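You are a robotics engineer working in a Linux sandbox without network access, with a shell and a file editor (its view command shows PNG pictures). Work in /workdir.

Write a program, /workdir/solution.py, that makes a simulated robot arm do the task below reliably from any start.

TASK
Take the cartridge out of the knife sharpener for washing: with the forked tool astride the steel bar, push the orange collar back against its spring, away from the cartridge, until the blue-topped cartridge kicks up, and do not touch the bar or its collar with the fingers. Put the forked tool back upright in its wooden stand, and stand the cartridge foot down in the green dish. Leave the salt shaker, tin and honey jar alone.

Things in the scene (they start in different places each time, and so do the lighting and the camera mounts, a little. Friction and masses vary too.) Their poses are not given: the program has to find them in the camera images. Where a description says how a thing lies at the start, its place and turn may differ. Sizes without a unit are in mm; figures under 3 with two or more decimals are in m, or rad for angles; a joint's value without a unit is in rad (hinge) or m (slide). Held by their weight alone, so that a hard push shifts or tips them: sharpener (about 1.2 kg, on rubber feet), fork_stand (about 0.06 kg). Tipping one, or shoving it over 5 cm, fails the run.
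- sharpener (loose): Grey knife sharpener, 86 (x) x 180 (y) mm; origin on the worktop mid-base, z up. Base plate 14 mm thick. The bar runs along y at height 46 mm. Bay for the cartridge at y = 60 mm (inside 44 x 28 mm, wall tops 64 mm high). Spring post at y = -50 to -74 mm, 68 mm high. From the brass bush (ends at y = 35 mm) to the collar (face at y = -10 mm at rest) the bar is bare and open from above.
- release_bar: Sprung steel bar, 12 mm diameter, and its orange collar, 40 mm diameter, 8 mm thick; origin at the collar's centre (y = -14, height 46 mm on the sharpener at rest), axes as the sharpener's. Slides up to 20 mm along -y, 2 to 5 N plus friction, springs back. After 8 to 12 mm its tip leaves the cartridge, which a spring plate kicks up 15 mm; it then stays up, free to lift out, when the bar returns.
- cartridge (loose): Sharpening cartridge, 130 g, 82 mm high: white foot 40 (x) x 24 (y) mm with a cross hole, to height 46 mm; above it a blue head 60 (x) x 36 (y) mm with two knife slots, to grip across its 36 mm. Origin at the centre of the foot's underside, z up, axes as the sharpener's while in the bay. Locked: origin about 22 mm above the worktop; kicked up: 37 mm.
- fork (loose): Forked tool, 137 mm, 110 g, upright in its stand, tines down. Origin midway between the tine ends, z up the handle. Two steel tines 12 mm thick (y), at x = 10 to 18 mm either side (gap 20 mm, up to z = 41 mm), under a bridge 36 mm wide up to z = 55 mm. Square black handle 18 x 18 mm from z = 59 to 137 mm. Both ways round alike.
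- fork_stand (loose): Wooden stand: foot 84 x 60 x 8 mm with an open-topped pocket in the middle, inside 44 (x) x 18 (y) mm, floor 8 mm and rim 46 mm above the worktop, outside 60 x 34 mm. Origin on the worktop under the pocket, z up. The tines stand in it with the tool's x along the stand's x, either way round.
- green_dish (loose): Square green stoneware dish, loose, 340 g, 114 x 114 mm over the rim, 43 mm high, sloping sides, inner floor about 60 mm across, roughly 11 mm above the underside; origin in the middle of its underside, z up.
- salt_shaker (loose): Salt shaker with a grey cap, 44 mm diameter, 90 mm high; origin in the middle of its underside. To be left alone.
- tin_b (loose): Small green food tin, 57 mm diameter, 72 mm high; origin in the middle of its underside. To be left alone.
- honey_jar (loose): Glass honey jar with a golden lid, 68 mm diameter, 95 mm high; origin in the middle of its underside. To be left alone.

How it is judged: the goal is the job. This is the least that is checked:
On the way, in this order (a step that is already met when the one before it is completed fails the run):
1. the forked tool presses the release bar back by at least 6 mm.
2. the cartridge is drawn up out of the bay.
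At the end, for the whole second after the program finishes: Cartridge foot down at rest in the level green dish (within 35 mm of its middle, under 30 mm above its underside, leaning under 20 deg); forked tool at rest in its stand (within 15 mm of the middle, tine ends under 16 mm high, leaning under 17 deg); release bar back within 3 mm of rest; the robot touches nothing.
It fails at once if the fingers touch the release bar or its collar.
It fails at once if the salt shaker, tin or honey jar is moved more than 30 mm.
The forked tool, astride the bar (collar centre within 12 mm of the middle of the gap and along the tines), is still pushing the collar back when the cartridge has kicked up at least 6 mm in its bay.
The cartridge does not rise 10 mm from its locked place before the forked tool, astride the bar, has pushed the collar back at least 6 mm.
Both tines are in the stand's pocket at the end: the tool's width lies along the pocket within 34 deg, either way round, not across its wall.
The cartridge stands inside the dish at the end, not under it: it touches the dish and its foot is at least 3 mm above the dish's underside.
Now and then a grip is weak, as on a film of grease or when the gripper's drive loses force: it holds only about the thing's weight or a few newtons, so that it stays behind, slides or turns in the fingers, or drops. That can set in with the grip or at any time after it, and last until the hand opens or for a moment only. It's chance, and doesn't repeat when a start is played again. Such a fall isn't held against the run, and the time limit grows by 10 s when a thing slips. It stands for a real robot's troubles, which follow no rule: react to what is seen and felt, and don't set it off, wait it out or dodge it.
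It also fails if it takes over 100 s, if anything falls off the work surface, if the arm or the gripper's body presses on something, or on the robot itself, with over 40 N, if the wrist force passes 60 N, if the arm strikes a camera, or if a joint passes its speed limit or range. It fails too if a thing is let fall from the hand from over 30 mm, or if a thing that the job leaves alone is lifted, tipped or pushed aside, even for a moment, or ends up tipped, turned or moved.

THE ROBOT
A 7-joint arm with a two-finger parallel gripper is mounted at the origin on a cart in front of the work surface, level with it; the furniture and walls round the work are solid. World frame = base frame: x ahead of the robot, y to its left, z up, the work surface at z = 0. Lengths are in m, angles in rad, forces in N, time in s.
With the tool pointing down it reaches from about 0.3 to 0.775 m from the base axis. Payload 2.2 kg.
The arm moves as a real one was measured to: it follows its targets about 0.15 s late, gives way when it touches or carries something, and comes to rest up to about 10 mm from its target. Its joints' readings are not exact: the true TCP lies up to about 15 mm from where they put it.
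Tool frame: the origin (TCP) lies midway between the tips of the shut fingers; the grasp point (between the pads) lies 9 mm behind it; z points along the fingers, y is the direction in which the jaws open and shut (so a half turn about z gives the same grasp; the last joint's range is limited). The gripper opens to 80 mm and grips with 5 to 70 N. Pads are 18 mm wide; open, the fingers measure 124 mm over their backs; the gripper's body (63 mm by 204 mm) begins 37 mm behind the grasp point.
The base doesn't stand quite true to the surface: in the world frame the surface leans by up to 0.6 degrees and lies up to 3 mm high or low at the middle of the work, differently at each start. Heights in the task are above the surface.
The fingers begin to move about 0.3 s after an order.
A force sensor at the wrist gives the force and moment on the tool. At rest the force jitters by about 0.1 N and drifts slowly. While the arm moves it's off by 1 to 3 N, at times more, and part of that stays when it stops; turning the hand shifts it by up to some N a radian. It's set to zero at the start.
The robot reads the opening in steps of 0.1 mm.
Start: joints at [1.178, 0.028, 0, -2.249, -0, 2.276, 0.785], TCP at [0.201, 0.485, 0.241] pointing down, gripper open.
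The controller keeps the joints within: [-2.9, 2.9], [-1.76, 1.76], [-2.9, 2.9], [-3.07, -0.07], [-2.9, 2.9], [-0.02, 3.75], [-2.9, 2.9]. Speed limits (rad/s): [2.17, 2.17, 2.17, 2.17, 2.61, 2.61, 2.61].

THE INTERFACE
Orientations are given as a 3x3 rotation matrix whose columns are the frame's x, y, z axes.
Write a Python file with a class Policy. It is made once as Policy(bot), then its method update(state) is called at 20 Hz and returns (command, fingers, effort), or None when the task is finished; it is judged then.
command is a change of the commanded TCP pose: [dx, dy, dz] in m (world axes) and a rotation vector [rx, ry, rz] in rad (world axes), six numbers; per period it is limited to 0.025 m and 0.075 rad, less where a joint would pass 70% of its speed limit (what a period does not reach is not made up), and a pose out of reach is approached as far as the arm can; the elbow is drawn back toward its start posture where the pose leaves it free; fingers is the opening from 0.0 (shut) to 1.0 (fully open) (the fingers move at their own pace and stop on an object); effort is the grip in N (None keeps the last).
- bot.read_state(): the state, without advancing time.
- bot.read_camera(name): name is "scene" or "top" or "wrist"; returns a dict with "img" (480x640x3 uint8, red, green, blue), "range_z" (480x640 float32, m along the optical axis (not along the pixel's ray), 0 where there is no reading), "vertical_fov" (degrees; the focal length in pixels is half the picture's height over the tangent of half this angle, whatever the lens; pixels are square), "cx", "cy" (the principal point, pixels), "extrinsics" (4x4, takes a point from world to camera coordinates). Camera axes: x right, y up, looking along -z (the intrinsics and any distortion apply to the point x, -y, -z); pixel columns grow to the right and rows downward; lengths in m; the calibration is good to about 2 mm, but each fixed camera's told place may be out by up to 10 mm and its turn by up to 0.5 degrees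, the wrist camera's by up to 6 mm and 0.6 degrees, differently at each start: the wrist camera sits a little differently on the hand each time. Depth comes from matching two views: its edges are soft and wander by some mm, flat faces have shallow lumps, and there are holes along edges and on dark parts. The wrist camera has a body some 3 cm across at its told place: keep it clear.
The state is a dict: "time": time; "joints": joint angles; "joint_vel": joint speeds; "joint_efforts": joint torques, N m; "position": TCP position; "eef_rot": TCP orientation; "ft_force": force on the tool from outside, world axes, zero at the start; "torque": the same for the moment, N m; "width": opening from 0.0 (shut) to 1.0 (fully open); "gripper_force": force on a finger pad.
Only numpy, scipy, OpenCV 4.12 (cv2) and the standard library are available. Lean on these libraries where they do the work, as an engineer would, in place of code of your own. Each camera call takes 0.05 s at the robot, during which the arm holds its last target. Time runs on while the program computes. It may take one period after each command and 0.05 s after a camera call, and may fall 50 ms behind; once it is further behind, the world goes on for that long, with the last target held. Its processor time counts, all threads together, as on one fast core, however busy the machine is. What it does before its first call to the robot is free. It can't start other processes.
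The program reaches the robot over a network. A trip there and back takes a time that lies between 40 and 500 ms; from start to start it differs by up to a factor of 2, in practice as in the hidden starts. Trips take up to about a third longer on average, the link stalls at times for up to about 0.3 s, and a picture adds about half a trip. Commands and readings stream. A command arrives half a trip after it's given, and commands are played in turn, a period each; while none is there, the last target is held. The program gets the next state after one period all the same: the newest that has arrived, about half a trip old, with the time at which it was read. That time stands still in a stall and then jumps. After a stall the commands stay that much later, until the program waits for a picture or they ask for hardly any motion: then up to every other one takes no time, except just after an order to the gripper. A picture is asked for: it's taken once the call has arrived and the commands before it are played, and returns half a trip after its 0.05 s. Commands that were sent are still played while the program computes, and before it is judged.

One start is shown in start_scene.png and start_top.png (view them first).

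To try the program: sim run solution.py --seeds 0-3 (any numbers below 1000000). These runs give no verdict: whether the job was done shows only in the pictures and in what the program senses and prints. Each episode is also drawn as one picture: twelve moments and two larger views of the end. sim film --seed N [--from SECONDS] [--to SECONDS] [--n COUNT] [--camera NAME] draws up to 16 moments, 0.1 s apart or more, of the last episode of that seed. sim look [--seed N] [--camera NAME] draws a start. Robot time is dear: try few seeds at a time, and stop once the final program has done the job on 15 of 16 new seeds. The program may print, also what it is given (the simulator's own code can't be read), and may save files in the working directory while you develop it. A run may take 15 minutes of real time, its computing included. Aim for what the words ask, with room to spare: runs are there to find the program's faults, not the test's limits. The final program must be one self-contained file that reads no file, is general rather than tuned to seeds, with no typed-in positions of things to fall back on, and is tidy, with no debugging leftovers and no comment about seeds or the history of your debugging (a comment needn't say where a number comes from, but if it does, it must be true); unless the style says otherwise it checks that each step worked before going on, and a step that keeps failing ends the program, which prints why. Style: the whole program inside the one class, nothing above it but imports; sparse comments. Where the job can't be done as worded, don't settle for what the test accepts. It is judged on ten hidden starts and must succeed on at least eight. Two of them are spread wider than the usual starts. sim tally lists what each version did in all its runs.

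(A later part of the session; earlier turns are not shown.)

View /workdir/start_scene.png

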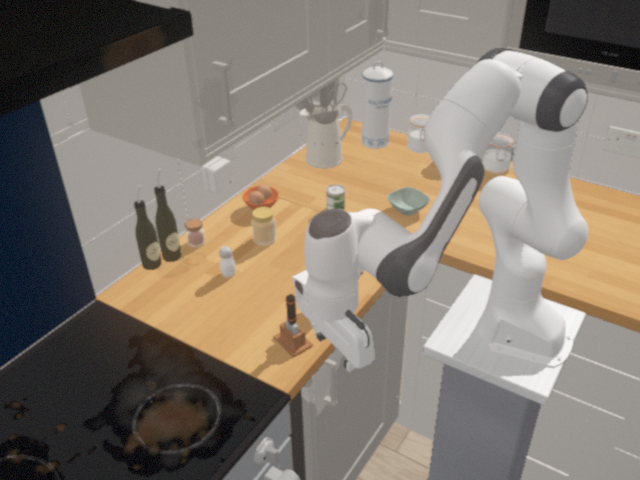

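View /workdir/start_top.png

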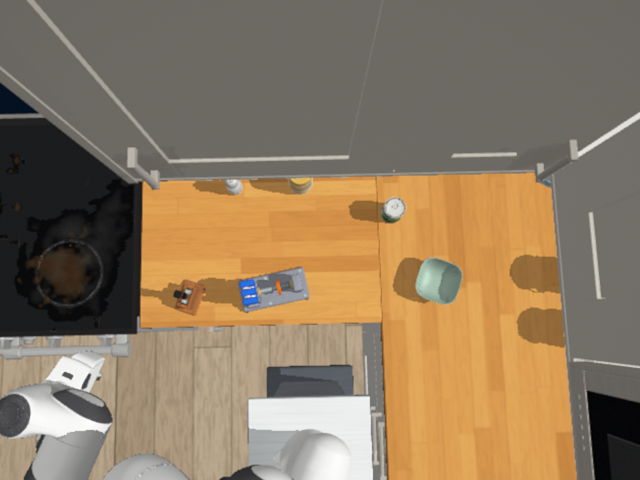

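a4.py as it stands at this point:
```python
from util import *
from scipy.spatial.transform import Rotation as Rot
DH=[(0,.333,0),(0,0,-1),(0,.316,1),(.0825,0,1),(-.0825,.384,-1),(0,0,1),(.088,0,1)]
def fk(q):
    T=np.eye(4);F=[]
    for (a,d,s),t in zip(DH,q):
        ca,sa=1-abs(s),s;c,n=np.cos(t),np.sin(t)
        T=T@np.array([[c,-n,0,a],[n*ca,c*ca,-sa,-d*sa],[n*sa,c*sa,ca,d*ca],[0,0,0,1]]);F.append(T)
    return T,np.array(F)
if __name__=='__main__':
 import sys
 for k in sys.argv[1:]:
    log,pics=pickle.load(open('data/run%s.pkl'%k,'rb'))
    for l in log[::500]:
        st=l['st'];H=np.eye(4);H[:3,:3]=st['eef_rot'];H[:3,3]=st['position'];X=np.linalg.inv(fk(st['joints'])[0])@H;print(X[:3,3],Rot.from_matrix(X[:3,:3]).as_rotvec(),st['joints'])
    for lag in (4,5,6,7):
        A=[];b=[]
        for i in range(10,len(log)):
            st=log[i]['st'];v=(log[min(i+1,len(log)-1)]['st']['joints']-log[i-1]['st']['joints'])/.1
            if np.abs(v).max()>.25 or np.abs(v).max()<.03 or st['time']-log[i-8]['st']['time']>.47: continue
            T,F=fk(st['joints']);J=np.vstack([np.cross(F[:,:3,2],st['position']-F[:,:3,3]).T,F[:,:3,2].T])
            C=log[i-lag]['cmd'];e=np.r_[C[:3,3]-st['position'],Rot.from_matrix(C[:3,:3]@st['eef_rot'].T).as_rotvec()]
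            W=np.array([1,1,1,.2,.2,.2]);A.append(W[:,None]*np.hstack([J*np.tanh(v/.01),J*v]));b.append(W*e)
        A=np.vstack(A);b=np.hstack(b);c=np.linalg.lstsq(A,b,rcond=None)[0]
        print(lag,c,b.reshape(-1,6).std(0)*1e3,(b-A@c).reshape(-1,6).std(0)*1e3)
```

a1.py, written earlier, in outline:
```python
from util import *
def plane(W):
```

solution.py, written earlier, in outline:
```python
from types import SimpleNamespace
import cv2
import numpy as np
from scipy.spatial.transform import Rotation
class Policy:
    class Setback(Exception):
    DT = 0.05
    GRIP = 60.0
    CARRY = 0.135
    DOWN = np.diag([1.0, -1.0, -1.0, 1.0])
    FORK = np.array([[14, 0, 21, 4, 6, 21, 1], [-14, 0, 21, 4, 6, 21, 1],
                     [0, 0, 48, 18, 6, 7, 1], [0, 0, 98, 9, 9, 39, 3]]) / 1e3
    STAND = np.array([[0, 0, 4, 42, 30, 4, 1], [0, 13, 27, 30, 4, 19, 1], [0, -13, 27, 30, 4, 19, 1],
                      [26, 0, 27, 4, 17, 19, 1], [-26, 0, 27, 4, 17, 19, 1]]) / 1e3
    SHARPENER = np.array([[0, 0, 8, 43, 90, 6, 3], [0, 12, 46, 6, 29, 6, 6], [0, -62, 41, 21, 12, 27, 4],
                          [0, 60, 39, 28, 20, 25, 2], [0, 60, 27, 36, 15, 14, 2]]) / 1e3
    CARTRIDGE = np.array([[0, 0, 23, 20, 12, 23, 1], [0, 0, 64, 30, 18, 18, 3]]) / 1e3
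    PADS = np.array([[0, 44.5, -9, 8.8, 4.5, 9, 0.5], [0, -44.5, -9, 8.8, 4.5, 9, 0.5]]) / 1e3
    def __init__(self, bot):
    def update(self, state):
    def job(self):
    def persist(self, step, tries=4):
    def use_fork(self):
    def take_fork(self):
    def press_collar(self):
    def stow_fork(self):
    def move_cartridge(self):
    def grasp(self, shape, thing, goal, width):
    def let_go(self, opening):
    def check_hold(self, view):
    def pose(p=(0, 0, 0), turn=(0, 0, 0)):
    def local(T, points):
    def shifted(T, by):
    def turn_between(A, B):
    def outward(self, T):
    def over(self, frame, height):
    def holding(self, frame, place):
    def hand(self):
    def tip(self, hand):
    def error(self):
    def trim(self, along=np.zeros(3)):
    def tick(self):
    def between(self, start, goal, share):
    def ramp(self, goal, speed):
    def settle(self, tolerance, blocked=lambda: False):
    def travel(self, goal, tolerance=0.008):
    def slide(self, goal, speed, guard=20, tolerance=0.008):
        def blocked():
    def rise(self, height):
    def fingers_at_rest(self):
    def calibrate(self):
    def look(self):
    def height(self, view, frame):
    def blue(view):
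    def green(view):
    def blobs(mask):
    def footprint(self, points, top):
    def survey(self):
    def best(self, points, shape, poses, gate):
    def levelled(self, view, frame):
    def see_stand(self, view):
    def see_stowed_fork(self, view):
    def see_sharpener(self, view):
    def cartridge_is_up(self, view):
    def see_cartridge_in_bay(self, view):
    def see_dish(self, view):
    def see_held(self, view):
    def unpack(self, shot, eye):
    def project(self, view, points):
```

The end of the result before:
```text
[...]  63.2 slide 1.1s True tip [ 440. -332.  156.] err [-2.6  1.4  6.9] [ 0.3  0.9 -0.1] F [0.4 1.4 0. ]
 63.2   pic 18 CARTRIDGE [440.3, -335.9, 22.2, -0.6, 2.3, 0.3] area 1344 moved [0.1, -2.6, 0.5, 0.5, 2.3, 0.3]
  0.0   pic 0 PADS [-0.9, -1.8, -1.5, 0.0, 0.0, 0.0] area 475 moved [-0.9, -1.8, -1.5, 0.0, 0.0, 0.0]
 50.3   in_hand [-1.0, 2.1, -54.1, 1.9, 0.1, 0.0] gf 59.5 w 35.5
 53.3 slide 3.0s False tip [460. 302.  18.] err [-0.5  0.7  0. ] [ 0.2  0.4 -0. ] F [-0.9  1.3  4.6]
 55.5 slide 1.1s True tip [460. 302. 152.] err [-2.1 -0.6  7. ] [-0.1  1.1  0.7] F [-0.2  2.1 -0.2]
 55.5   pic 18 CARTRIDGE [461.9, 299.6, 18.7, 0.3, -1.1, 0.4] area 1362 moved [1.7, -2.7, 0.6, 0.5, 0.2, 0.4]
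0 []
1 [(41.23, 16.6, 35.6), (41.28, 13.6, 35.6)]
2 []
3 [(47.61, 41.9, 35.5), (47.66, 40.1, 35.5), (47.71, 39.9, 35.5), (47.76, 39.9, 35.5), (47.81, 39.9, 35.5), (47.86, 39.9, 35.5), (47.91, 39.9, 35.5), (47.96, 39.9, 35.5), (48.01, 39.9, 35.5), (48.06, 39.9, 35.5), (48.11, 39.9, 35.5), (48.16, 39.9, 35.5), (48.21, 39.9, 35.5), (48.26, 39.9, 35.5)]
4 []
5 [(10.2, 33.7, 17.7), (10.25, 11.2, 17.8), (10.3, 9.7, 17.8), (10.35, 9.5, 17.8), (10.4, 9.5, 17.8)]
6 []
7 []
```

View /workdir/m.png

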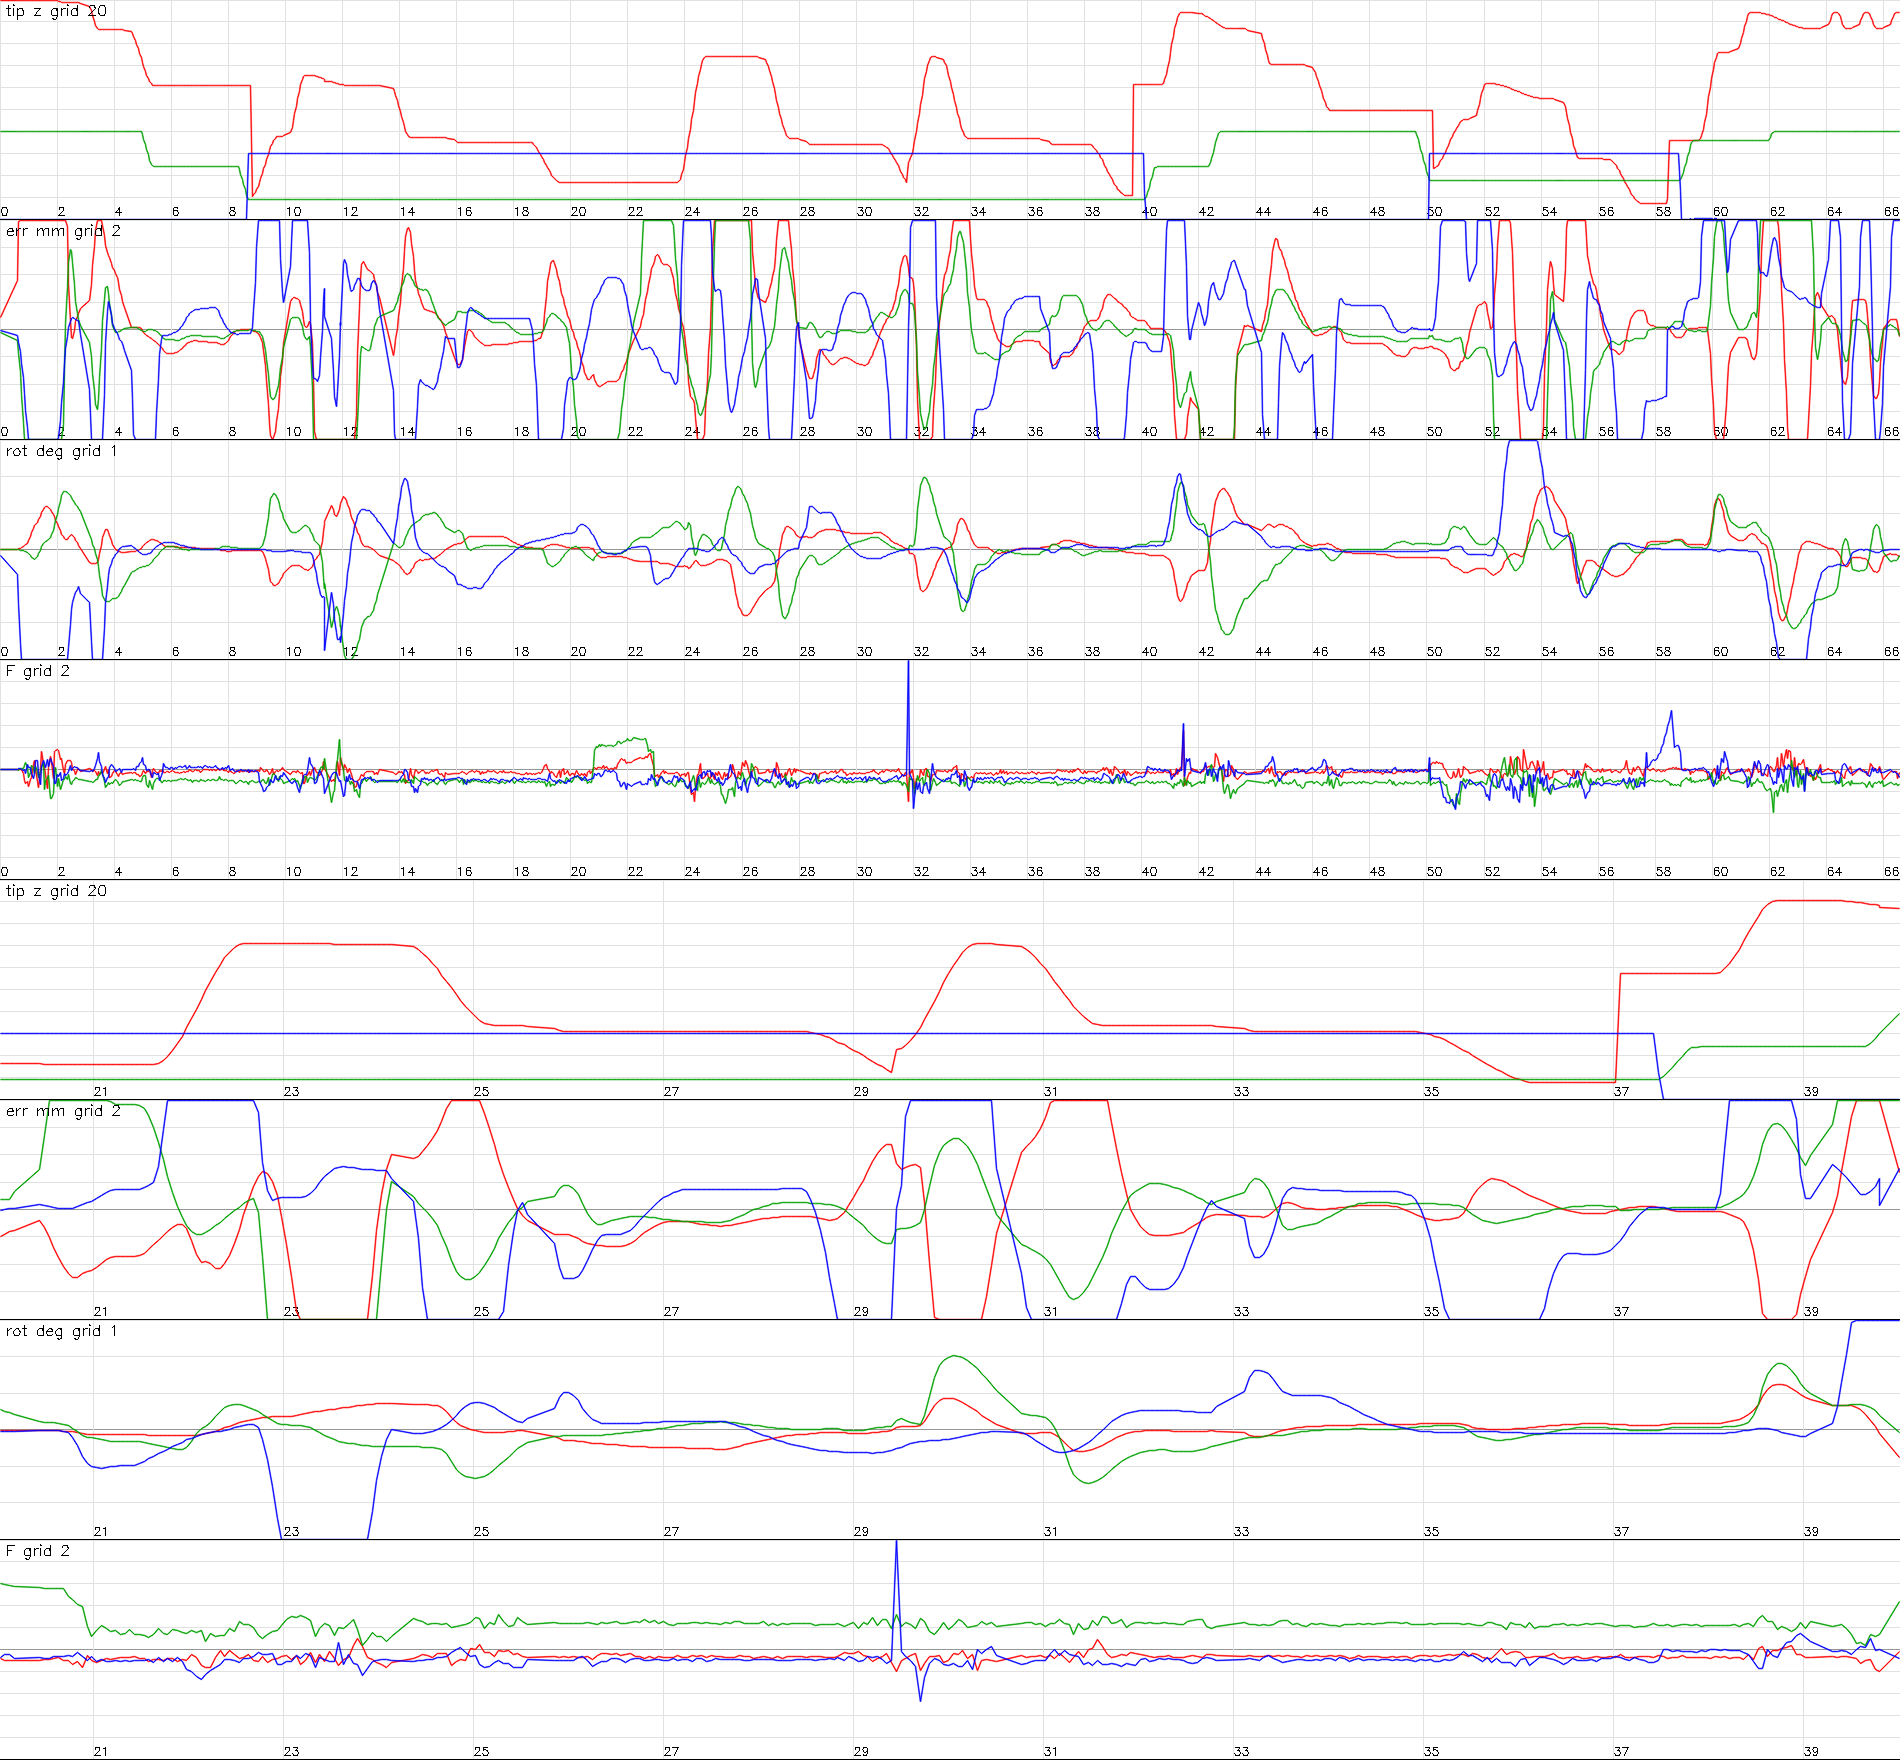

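```bash
cd /workdir; sim film --seed 7 --from 58.4 --to 60.2 --n 12 --camera wrist; cat > a5.py <<'E'
from a4 import *
from scipy.optimize import least_squares
for k in range(8):
    log,pics=pickle.load(open('data/run%s.pkl'%k,'rb'))
    Js=[];V=[];E=[];Vc=[]
    for i in range(10,len(log)-2):
        st=log[i]['st']
        if log[i+2]['st']['time']-log[i-8]['st']['time']>.53 or log[i+2]['st']['time']-log[i-2]['st']['time']<.15: continue
        v=(log[i+2]['st']['joints']-log[i-2]['st']['joints'])/(log[i+2]['st']['time']-log[i-2]['st']['time'])
        if np.abs(v).max()>.25: continue
        T,F=fk(st['joints']);J=np.vstack([np.cross(F[:,:3,2],st['position']-F[:,:3,3]).T,F[:,:3,2].T])
        C=log[i-6]['cmd'];e=np.r_[C[:3,3]-st['position'],Rot.from_matrix(C[:3,:3]@st['eef_rot'].T).as_rotvec()]
        Js.append(J);V.append(v);E.append(e)
    Js,V,E=map(np.array,(Js,V,E));W=np.array([1,1,1,.2,.2,.2])
    def r(x): return ((E-np.einsum('nij,nj->ni',Js,x[:7]*np.tanh(V*x[7:14]/x[:7])+V*x[14]))*W).ravel()*1e3
    s=least_squares(r,np.r_[.003,.005,.003,.004,.015,.02,.018,[2]*7,0.01],bounds=([1e-4]*7+[.05]*7+[-1],[.1]*7+[50]*7+[1]),loss='soft_l1')
    print(k,s.x[:7]*1e3,s.x[7:].round(2),(E*W).std(0)*1e3,s.fun.reshape(-1,6).std(0))
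E
python3 a5.py; ls -t pics | head -1
```

```text
picture: /workdir/pics/part_0_7.png
0 [ 2.0593  4.402   1.5394  3.9976 13.1275 21.7382 16.1939] [50.   31.91 21.75  1.46 50.   39.52 50.   -0.01] [3.6635 2.7699 2.88   2.4797 2.1373 2.0951] [2.6454 1.7709 3.0403 1.4892 1.5652 1.3509]
1 [ 1.5021  4.1571  0.1     4.3093 12.8143 22.5093 16.2599] [ 1.21 28.02  0.05 18.41 50.   41.31 13.47  0.01] [3.5575 3.0973 2.8594 2.4762 1.9896 1.9059] [2.6579 1.9697 2.9811 1.3234 1.4056 1.2461]
2 [ 1.0032  4.6299  0.1     4.6975 12.4883 21.643  15.4736] [40.81  9.22  0.05  1.46 50.   26.83 35.33 -0.  ] [3.3978 2.9752 2.9268 2.2087 2.2175 1.9153] [2.4677 2.2039 3.1009 1.4007 1.8212 1.4325]
3 [ 1.6576  3.7112  1.2439  4.6712 13.514  21.1609 16.7163] [ 8.31  1.27  0.1   0.35 50.   50.   46.22  0.02] [3.7559 2.7024 3.4745 2.0859 2.4772 1.5732] [2.6835 1.8736 3.3519 1.341  1.6985 1.414 ]
4 [ 3.4496  4.8828  3.434   3.8876 13.3783 21.8184 16.8265] [11.39 31.09  0.48  1.35 50.   50.   50.    0.  ] [3.7656 2.6184 3.3791 1.7617 2.4385 2.0788] [2.7398 2.0272 3.3222 1.1113 1.6438 1.2413]
5 [ 1.414   4.7571  0.3168  5.0457 12.5802 23.5406 15.8172] [ 1.28 50.   14.42  0.67 50.   12.12 50.    0.03] [3.485  2.9032 3.4592 2.5181 2.3215 2.3973] [2.8125 1.932  2.8034 1.6007 1.448  1.2805]
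6 [ 2.3847  3.2236  1.6828  3.0558 13.4134 20.5711 16.3153] [50.    0.26  6.26 37.7  50.   50.   50.    0.02] [3.402  4.3744 3.0727 1.8045 2.5175 2.3579] [2.3215 3.8741 3.2046 1.3114 1.5424 1.9228]
7 [ 2.0909  3.4629  1.7151  2.2983 13.1285 22.5355 17.    ] [ 0.24 28.93  0.73  1.41 50.   50.   50.    0.02] [3.3701 2.8138 2.7548 2.3116 2.1564 2.2746] [2.7704 2.0477 2.6824 1.5311 1.5571 1.2795]
part_0_7.png
```

View /workdir/pics/part_0_7.png

```bash
cd /workdir; cat > a6.py <<'E'
from a4 import *
import sys
def jac(q):
    T,F=fk(q);p=T[:3,3]+T[:3,2]*.2192;return np.vstack([np.cross(F[:,:3,2],p-F[:,:3,3]).T,F[:,:3,2].T])
log,pics=pickle.load(open('data/run%s.pkl'%sys.argv[1],'rb'))
t0,t1=float(sys.argv[2]),float(sys.argv[3])
I=[i for i in range(len(log)) if t0<log[i]['st']['time']<t1]
t=np.array([log[i]['st']['time'] for i in I]);Q=np.array([log[i]['st']['joints'] for i in I]);E=[]
for i in I:
    st=log[i]['st'];C=log[i-6]['cmd'];e=np.r_[C[:3,3]-st['position'],Rot.from_matrix(C[:3,:3]@st['eef_rot'].T).as_rotvec()]
    E.append(np.linalg.pinv(jac(st['joints']))@e)
E=np.array(E);o=[]
for j in range(7):
    im=np.full((200,1800,3),255,'u1');X=(t-t0)/(t1-t0)*1800;cv2.line(im,(0,100),(1800,100),(150,)*3);sc=90/(.012 if j<4 else .03)
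    v=np.gradient(cv2.blur(Q[:,j:j+1],(1,3))[:,0])/.05
    cv2.polylines(im,[np.c_[X,100-E[:,j]*sc].clip(-10,3000).astype('i4')],False,(0,0,255));cv2.polylines(im,[np.c_[X,100-np.clip(v,-.05,.05)*1800].astype('i4')],False,(255,0,0));im[-1]=0;o.append(im)
    for s in range(int(t0)+1,int(t1)): cv2.putText(im,str(s),(int((s-t0)/(t1-t0)*1800),195),0,.4,(0,0,0))
cv2.imwrite('m.png',np.vstack(o))
E
python3 a6.py 7 25 41
```

View /workdir/m.png

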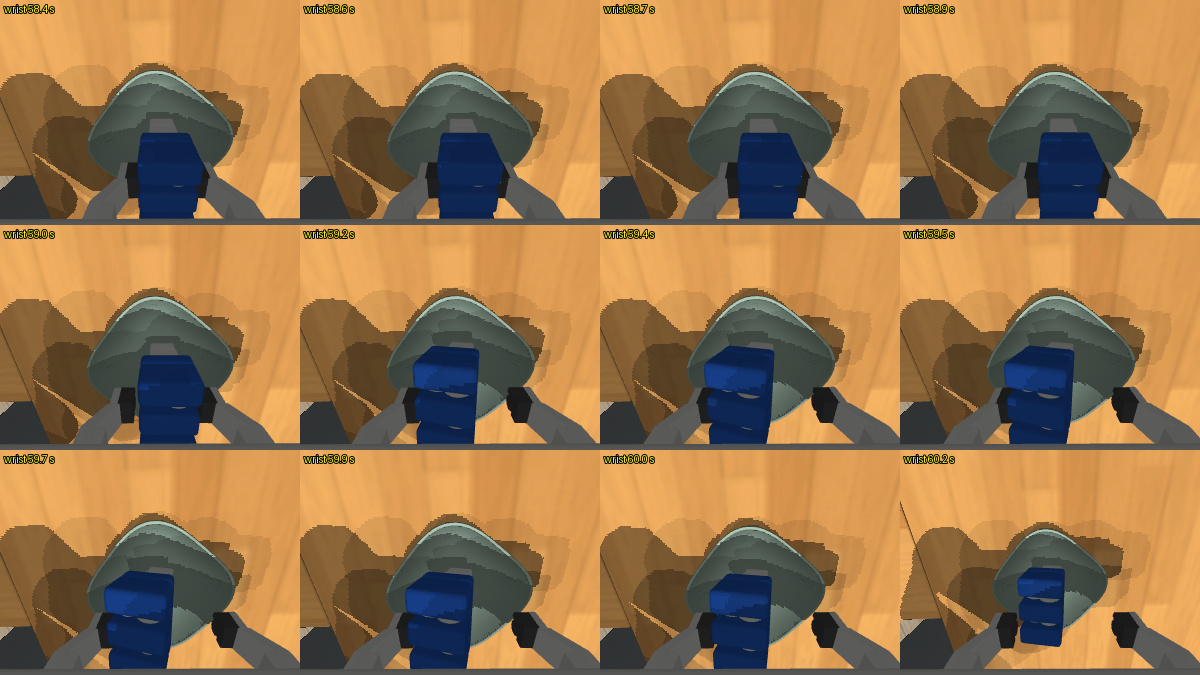

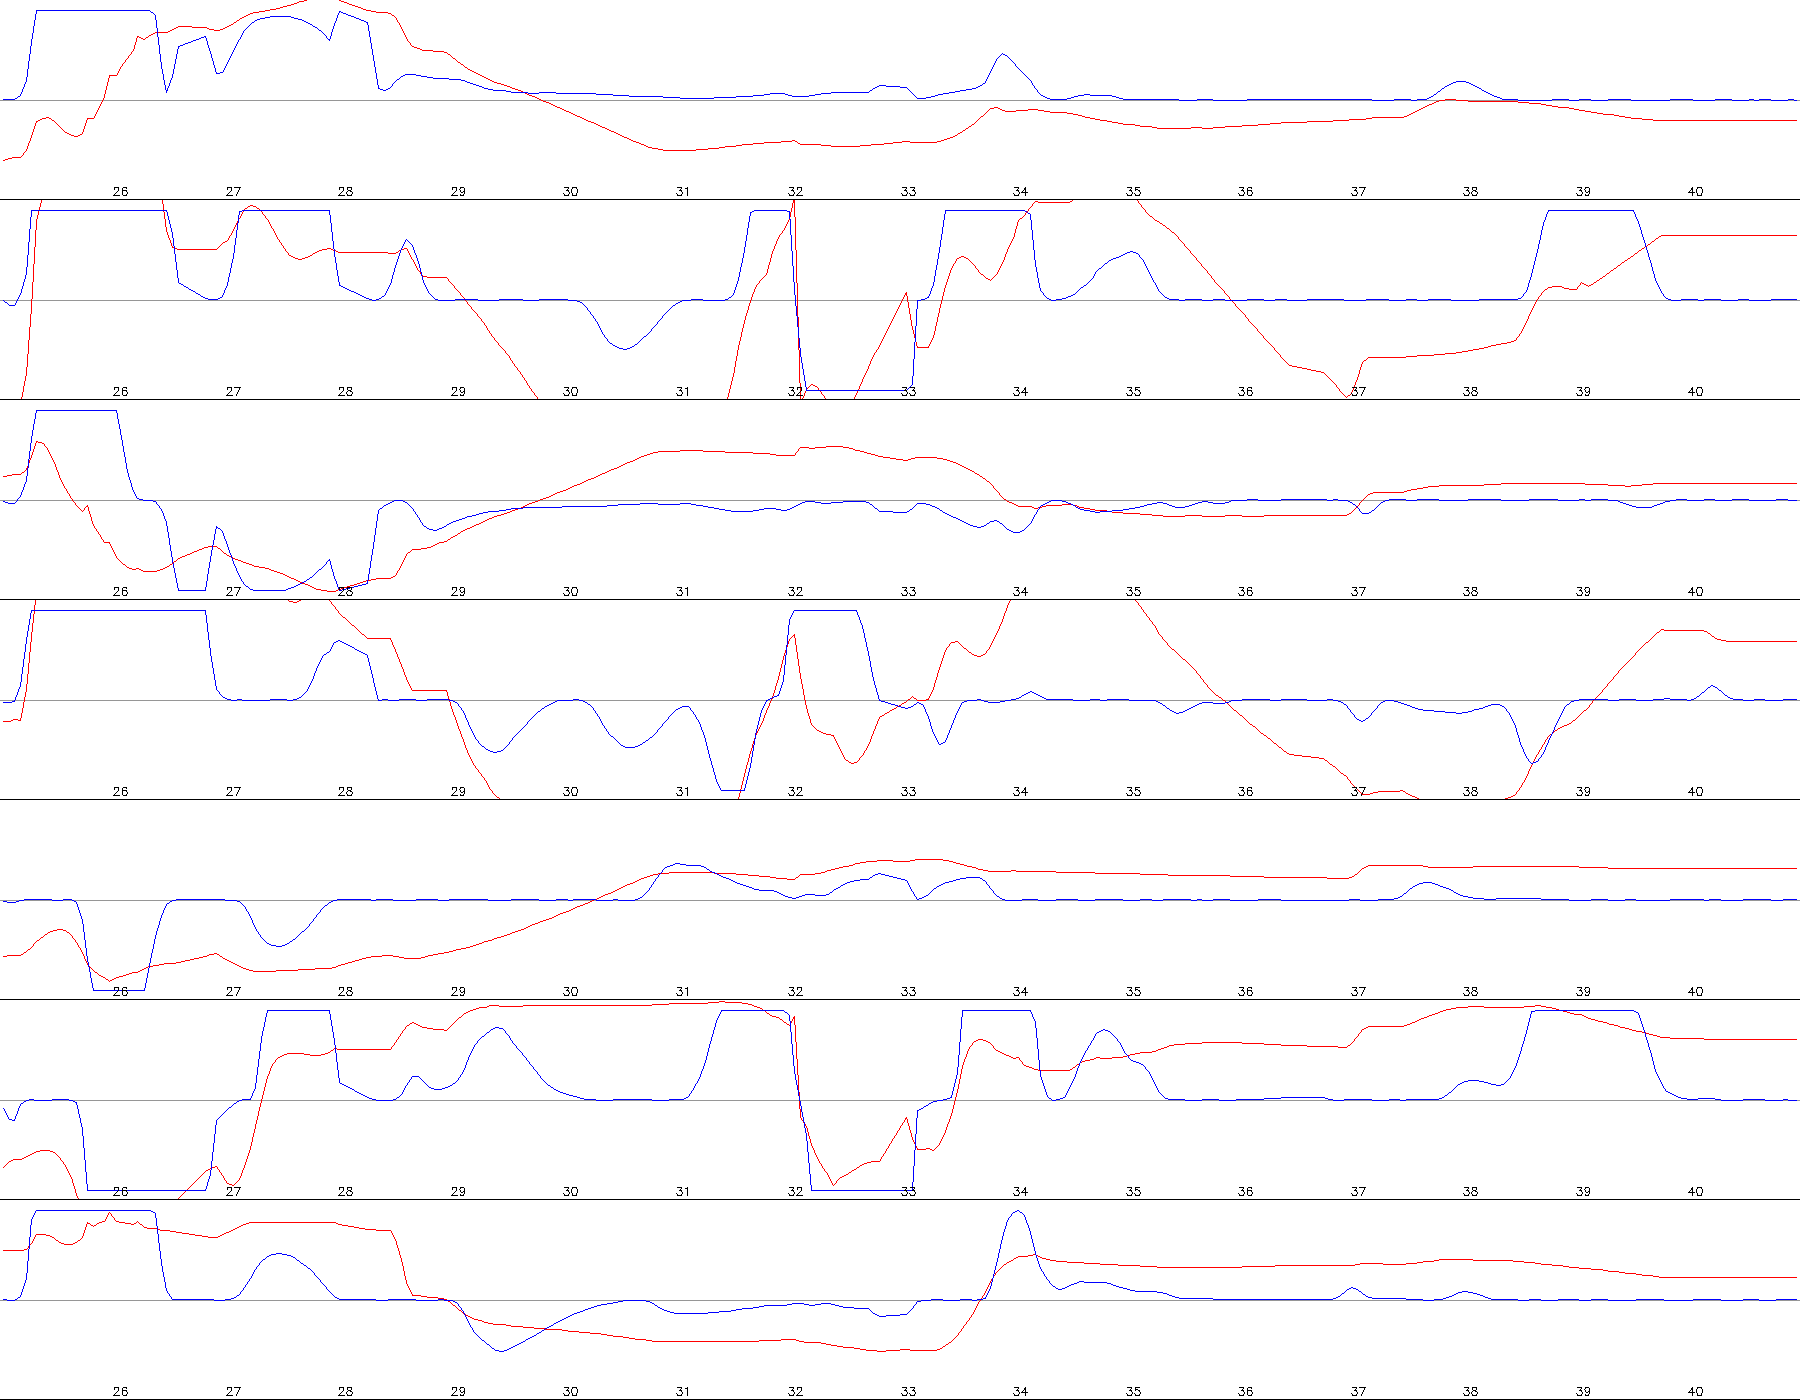

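```bash
cd /workdir; cat > a7.py <<'E'
from a4 import *
from a1 import scat
from solution import Policy
p=Policy(None)
log,pics=pickle.load(open('data/run7.pkl','rb'))
c=pics[1]['shot'];v=p.unpack(c,np.linalg.inv(c['extrinsics']));m=v.solid&(v.cloud[...,2]>.2)&(v.cloud[...,2]<.75);P=v.cloud[m];C=c['img'][m]
W=np.array([fk(l['st']['joints'])[0][:3,3] for l in log]);P=np.vstack([P,W]);C=np.vstack([C,np.tile([255,0,0],(len(W),1))]).astype('u1')
k=P[:,0]>.4
cv2.imwrite('m.png',np.hstack([scat(P,C,1,0,0,.3,700,1000,800),scat(P[k&(P[:,1]>-.3)],C[k&(P[:,1]>-.3)],0,2,.55,.5,2000,800,800)]))
for l in log:
    if 24<l['st']['time']<34 and round(l['st']['time']*20)%8==0: print(round(l['st']['time'],1),l['st']['position'],l['st']['joint_efforts'].round(1))
E
python3 a7.py;  sim film --seed 7 --from 25 --to 34 --n 6 --camera scene; ls pics/film*_7.png
```

View /workdir/m.png

View /workdir/pics/part_1_7.png

```text
24.4 [0.428  0.1153 0.1558] [  0.3 -30.7  -0.1  21.1  -0.3   2.4   0.4]
24.8 [0.4245 0.1146 0.2284] [ -0.7 -22.5  -1.3  21.2  -0.4   1.7   0.4]
25.2 [0.4169 0.1113 0.2467] [  0.3 -20.5  -0.3  22.1  -0.3   2.1   0.3]
25.6 [0.4455 0.1565 0.2555] [  1.4 -21.4   0.7  23.2   0.1   2.6   0.4]
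26.0 [0.5152 0.2615 0.2519] [  1.1 -33.8   1.4  23.3  -0.3   1.9   0.4]
26.4 [0.5623 0.3352 0.247 ] [ -0.6 -42.8   0.   23.2  -0.3   1.8   0.3]
26.8 [0.5672 0.3353 0.2479] [  1.1 -41.9   0.9  23.8  -0.1   1.9   0.3]
27.2 [0.5671 0.3344 0.2446] [  1.1 -39.3   0.7  22.3  -0.3   2.2   0.4]
27.2 [0.5668 0.3339 0.2413] [  1.1 -39.5   0.7  22.3  -0.4   2.5   0.4]
27.6 [0.5685 0.3334 0.2018] [  1.1 -43.1   0.8  23.   -0.4   3.5   0.4]
27.6 [0.5696 0.3339 0.1961] [  1.1 -43.6   0.8  23.2  -0.3   3.4   0.4]
28.0 [0.5763 0.3382 0.1748] [  1.  -45.3   0.7  23.4  -0.3   3.5   0.4]
28.0 [0.5767 0.3384 0.175 ] [  1.  -44.9   0.6  23.2  -0.3   3.5   0.4]
28.4 [0.5779 0.3387 0.1763] [  1.1 -44.1   0.6  22.5  -0.2   3.4   0.3]
28.8 [0.5763 0.34   0.1713] [  1.  -44.6   0.5  22.3  -0.2   3.5  -0.2]
29.2 [0.5769 0.3399 0.171 ] [  1.1 -44.3   0.4  21.3   0.1   3.5  -0.4]
29.6 [0.576  0.3395 0.1678] [  1.1 -45.6   0.4  21.4   0.4   3.5  -0.3]
30.0 [0.5761 0.3396 0.1672] [  1.  -46.9   0.4  21.4   0.8   3.5  -0.4]
30.4 [0.576  0.3395 0.1683] [  1.1 -47.5   0.3  21.3   1.1   3.4  -0.4]
30.8 [0.574  0.3383 0.1704] [  1.  -47.    0.3  21.3   1.4   3.5  -0.4]
31.2 [0.5729 0.3383 0.1701] [  1.1 -46.4   0.3  21.1   1.4   3.5  -0.4]
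31.6 [0.5698 0.3363 0.1627] [  1.1 -42.5   0.2  20.9   1.4   3.5  -0.4]
32.0 [0.5709 0.3368 0.1444] [  1.  -51.9   0.4  26.5   1.4   3.9  -0.4]
32.4 [0.5838 0.344  0.1809] [  1.1 -49.9   0.3  24.    1.4   2.   -0.4]
32.8 [0.5744 0.3386 0.2468] [  1.  -42.8  -0.1  22.6   1.5   1.7  -0.4]
33.2 [0.5702 0.3361 0.2531] [  1.1 -42.6  -0.   22.6   1.5   1.8  -0.3]
33.6 [0.5673 0.334  0.2322] [  1.1 -41.   -0.   22.1   1.5   3.5  -0. ]
picture: /workdir/pics/part_1_7.png
pics/film_11_7.png
```

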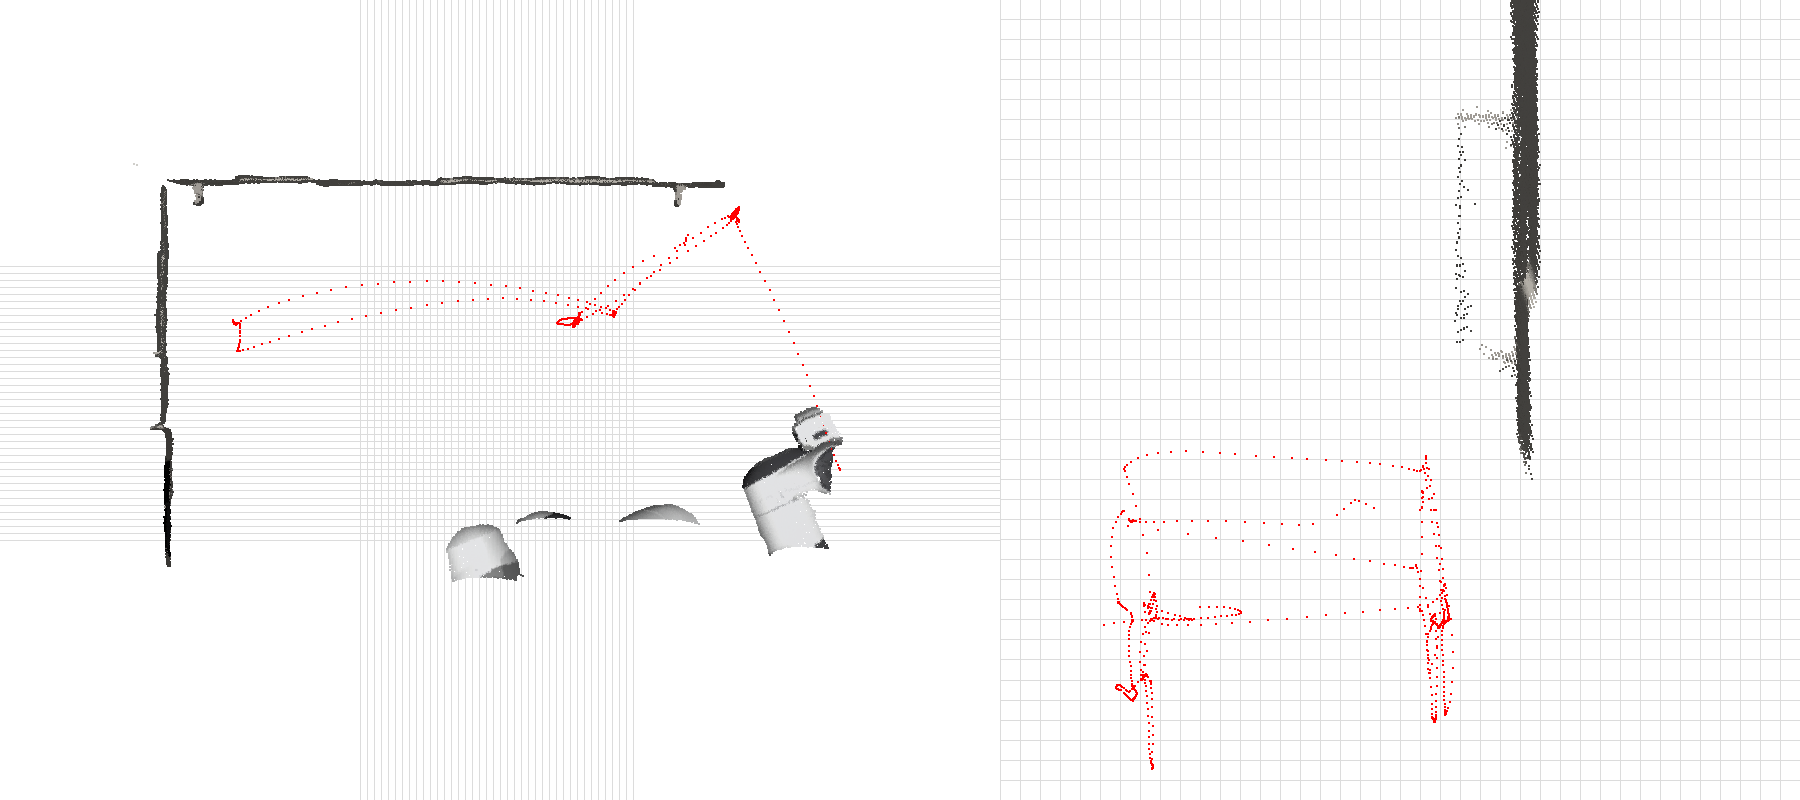

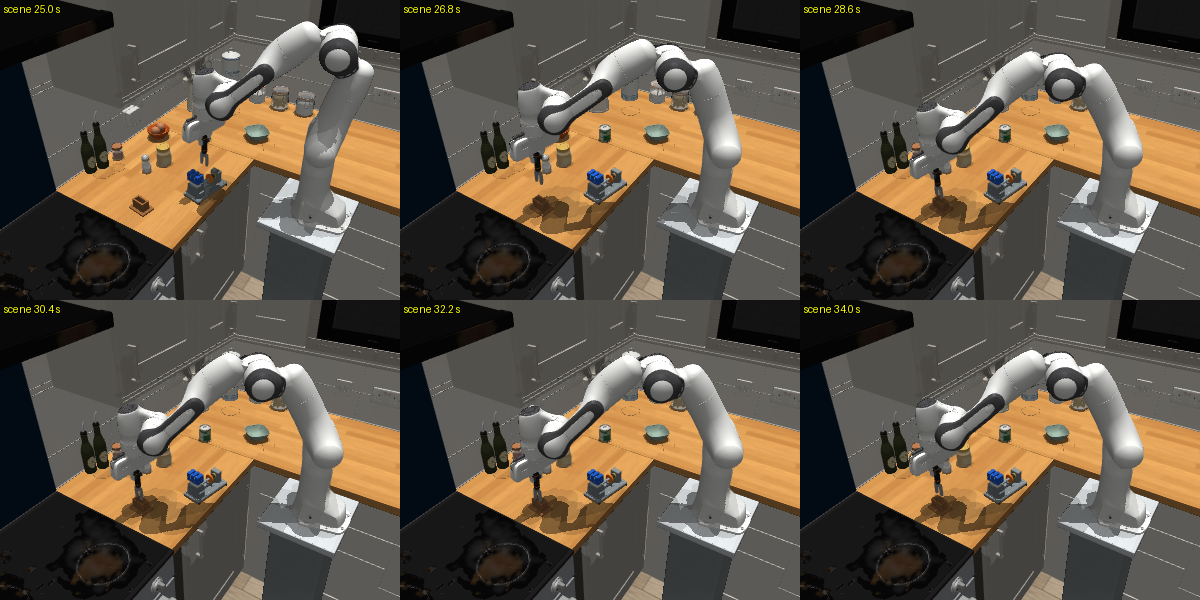

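```bash
cd /workdir; cat > a8.py <<'E'
from a4 import *
from a1 import scat
from solution import Policy
p=Policy(None)
d=pickle.load(open('data/start_0_7337.pkl','rb'));st=d['st'];H=np.eye(4);H[:3,:3]=st['eef_rot'];H[:3,3]=st['position'];Q=[];C=[];R=[];RC=[]
for n in('top','scene'):
    c=d[n];v=p.unpack(c,np.linalg.inv(c['extrinsics']));q=p.local(H,v.cloud);m=v.solid&(np.linalg.norm(q-[0,0,-.17],axis=-1)<.22);Q.append(q[m]);C.append(c['img'][m])
    m=v.solid&(v.cloud[...,2]>.035)&(v.cloud[...,2]<.42);R.append(v.cloud[m]);RC.append(c['img'][m])
Q,C,R,RC=map(np.vstack,(Q,C,R,RC))
cv2.imwrite('m.png',np.hstack([scat(Q,C,0,2,0,-.16,2000,600,750),scat(Q,C,1,2,0,-.16,2000,600,750),scat(R,RC,1,0,0,.5,450,750,750)]))
print(np.percentile(Q[np.linalg.norm(Q[:,:2],axis=1)<.03,2],[2,20]))
for k in range(8):
    log,pics=pickle.load(open('data/run%s.pkl'%k,'rb'))
    for i in(3,10,-1): print(pics[i]['state']['position'],pics[i]['state']['joints'])
E
python3 a8.py
```

View /workdir/m.png

```text
[-0.3035 -0.2998]
[ 0.465  -0.3162  0.1675] [-0.2563  0.2641 -0.3425 -2.1648  0.1141  2.4098 -0.1137]
[ 0.4721 -0.3214  0.1818] [-0.5558  0.2326 -0.0388 -2.1555 -0.0131  2.4208 -0.0217]
[0.4475 0.3494 0.1469] [ 0.6639  0.2966  0.0059 -2.1625 -0.0596  2.4691  1.5011]
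[0.4352 0.3518 0.1662] [ 0.8147  0.2412 -0.1334 -2.1887  0.0318  2.4409  1.394 ]
[0.4403 0.3566 0.1816] [ 0.649   0.2165  0.0357 -2.1832 -0.04    2.4447  1.4144]
[ 0.424  -0.3745  0.1596] [-0.6526  0.253  -0.0699 -2.2024  0.0218  2.5086  0.0401]
[0.4832 0.2013 0.1658] [ 0.5996  0.1549 -0.2023 -2.3167  0.04    2.4787  1.0374]
[0.4923 0.2012 0.1816] [ 0.3606  0.1293  0.0292 -2.3077 -0.0221  2.4817  1.0465]
[ 0.4774 -0.3143  0.1446] [-0.5252  0.3038 -0.0559 -2.1656  0.0176  2.4996  0.1949]
[ 0.5125 -0.2454  0.161 ] [-0.1211  0.2851 -0.3291 -2.1572  0.1431  2.4361  0.2993]
[ 0.524  -0.2495  0.1765] [-0.4179  0.2607 -0.0265 -2.1333  0.0081  2.4382  0.4091]
[0.4997 0.2862 0.1438] [ 0.505   0.3098  0.0183 -2.163  -0.0425  2.5192  1.3482]
[ 0.5684 -0.2385  0.1679] [-0.0998  0.4051 -0.3124 -1.9491  0.1477  2.3269  0.6172]
[ 0.5797 -0.2428  0.1795] [-0.3687  0.386  -0.0265 -1.9269 -0.0062  2.3417  0.7491]
[0.4272 0.277  0.1575] [ 0.5667  0.1284  0.0152 -2.3829 -0.07    2.5375  1.4184]
[0.4645 0.3077 0.1705] [ 0.7042  0.2264 -0.1202 -2.1962  0.0443  2.4342  0.9992]
[0.4659 0.3071 0.2437] [ 0.4475  0.1003  0.1371 -2.1573 -0.0172  2.2893  1.066 ]
[ 0.4428 -0.3338  0.1491] [-0.5725  0.2546 -0.0699 -2.2266  0.0005  2.51    0.1504]
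[ 0.4846 -0.2318  0.1668] [-0.18    0.1889 -0.2621 -2.2702  0.0512  2.4656  0.5023]
[ 0.4913 -0.2328  0.238 ] [-0.3854  0.0649 -0.0527 -2.2214 -0.0215  2.3269  0.5465]
[0.462  0.3029 0.1453] [ 0.5955  0.2617 -0.0055 -2.2229 -0.0855  2.498   1.457 ]
[0.5692 0.3368 0.1739] [ 0.6749  0.4982 -0.1583 -1.7653  0.0997  2.2661  1.3792]
[0.5744 0.3386 0.2468] [ 0.5055  0.3966  0.0332 -1.7265 -0.0265  2.1709  1.4806]
[0.4295 0.1626 0.1776] [ 0.1477 -0.0421  0.2159 -2.5387  0.013   2.5219  1.2965]
```

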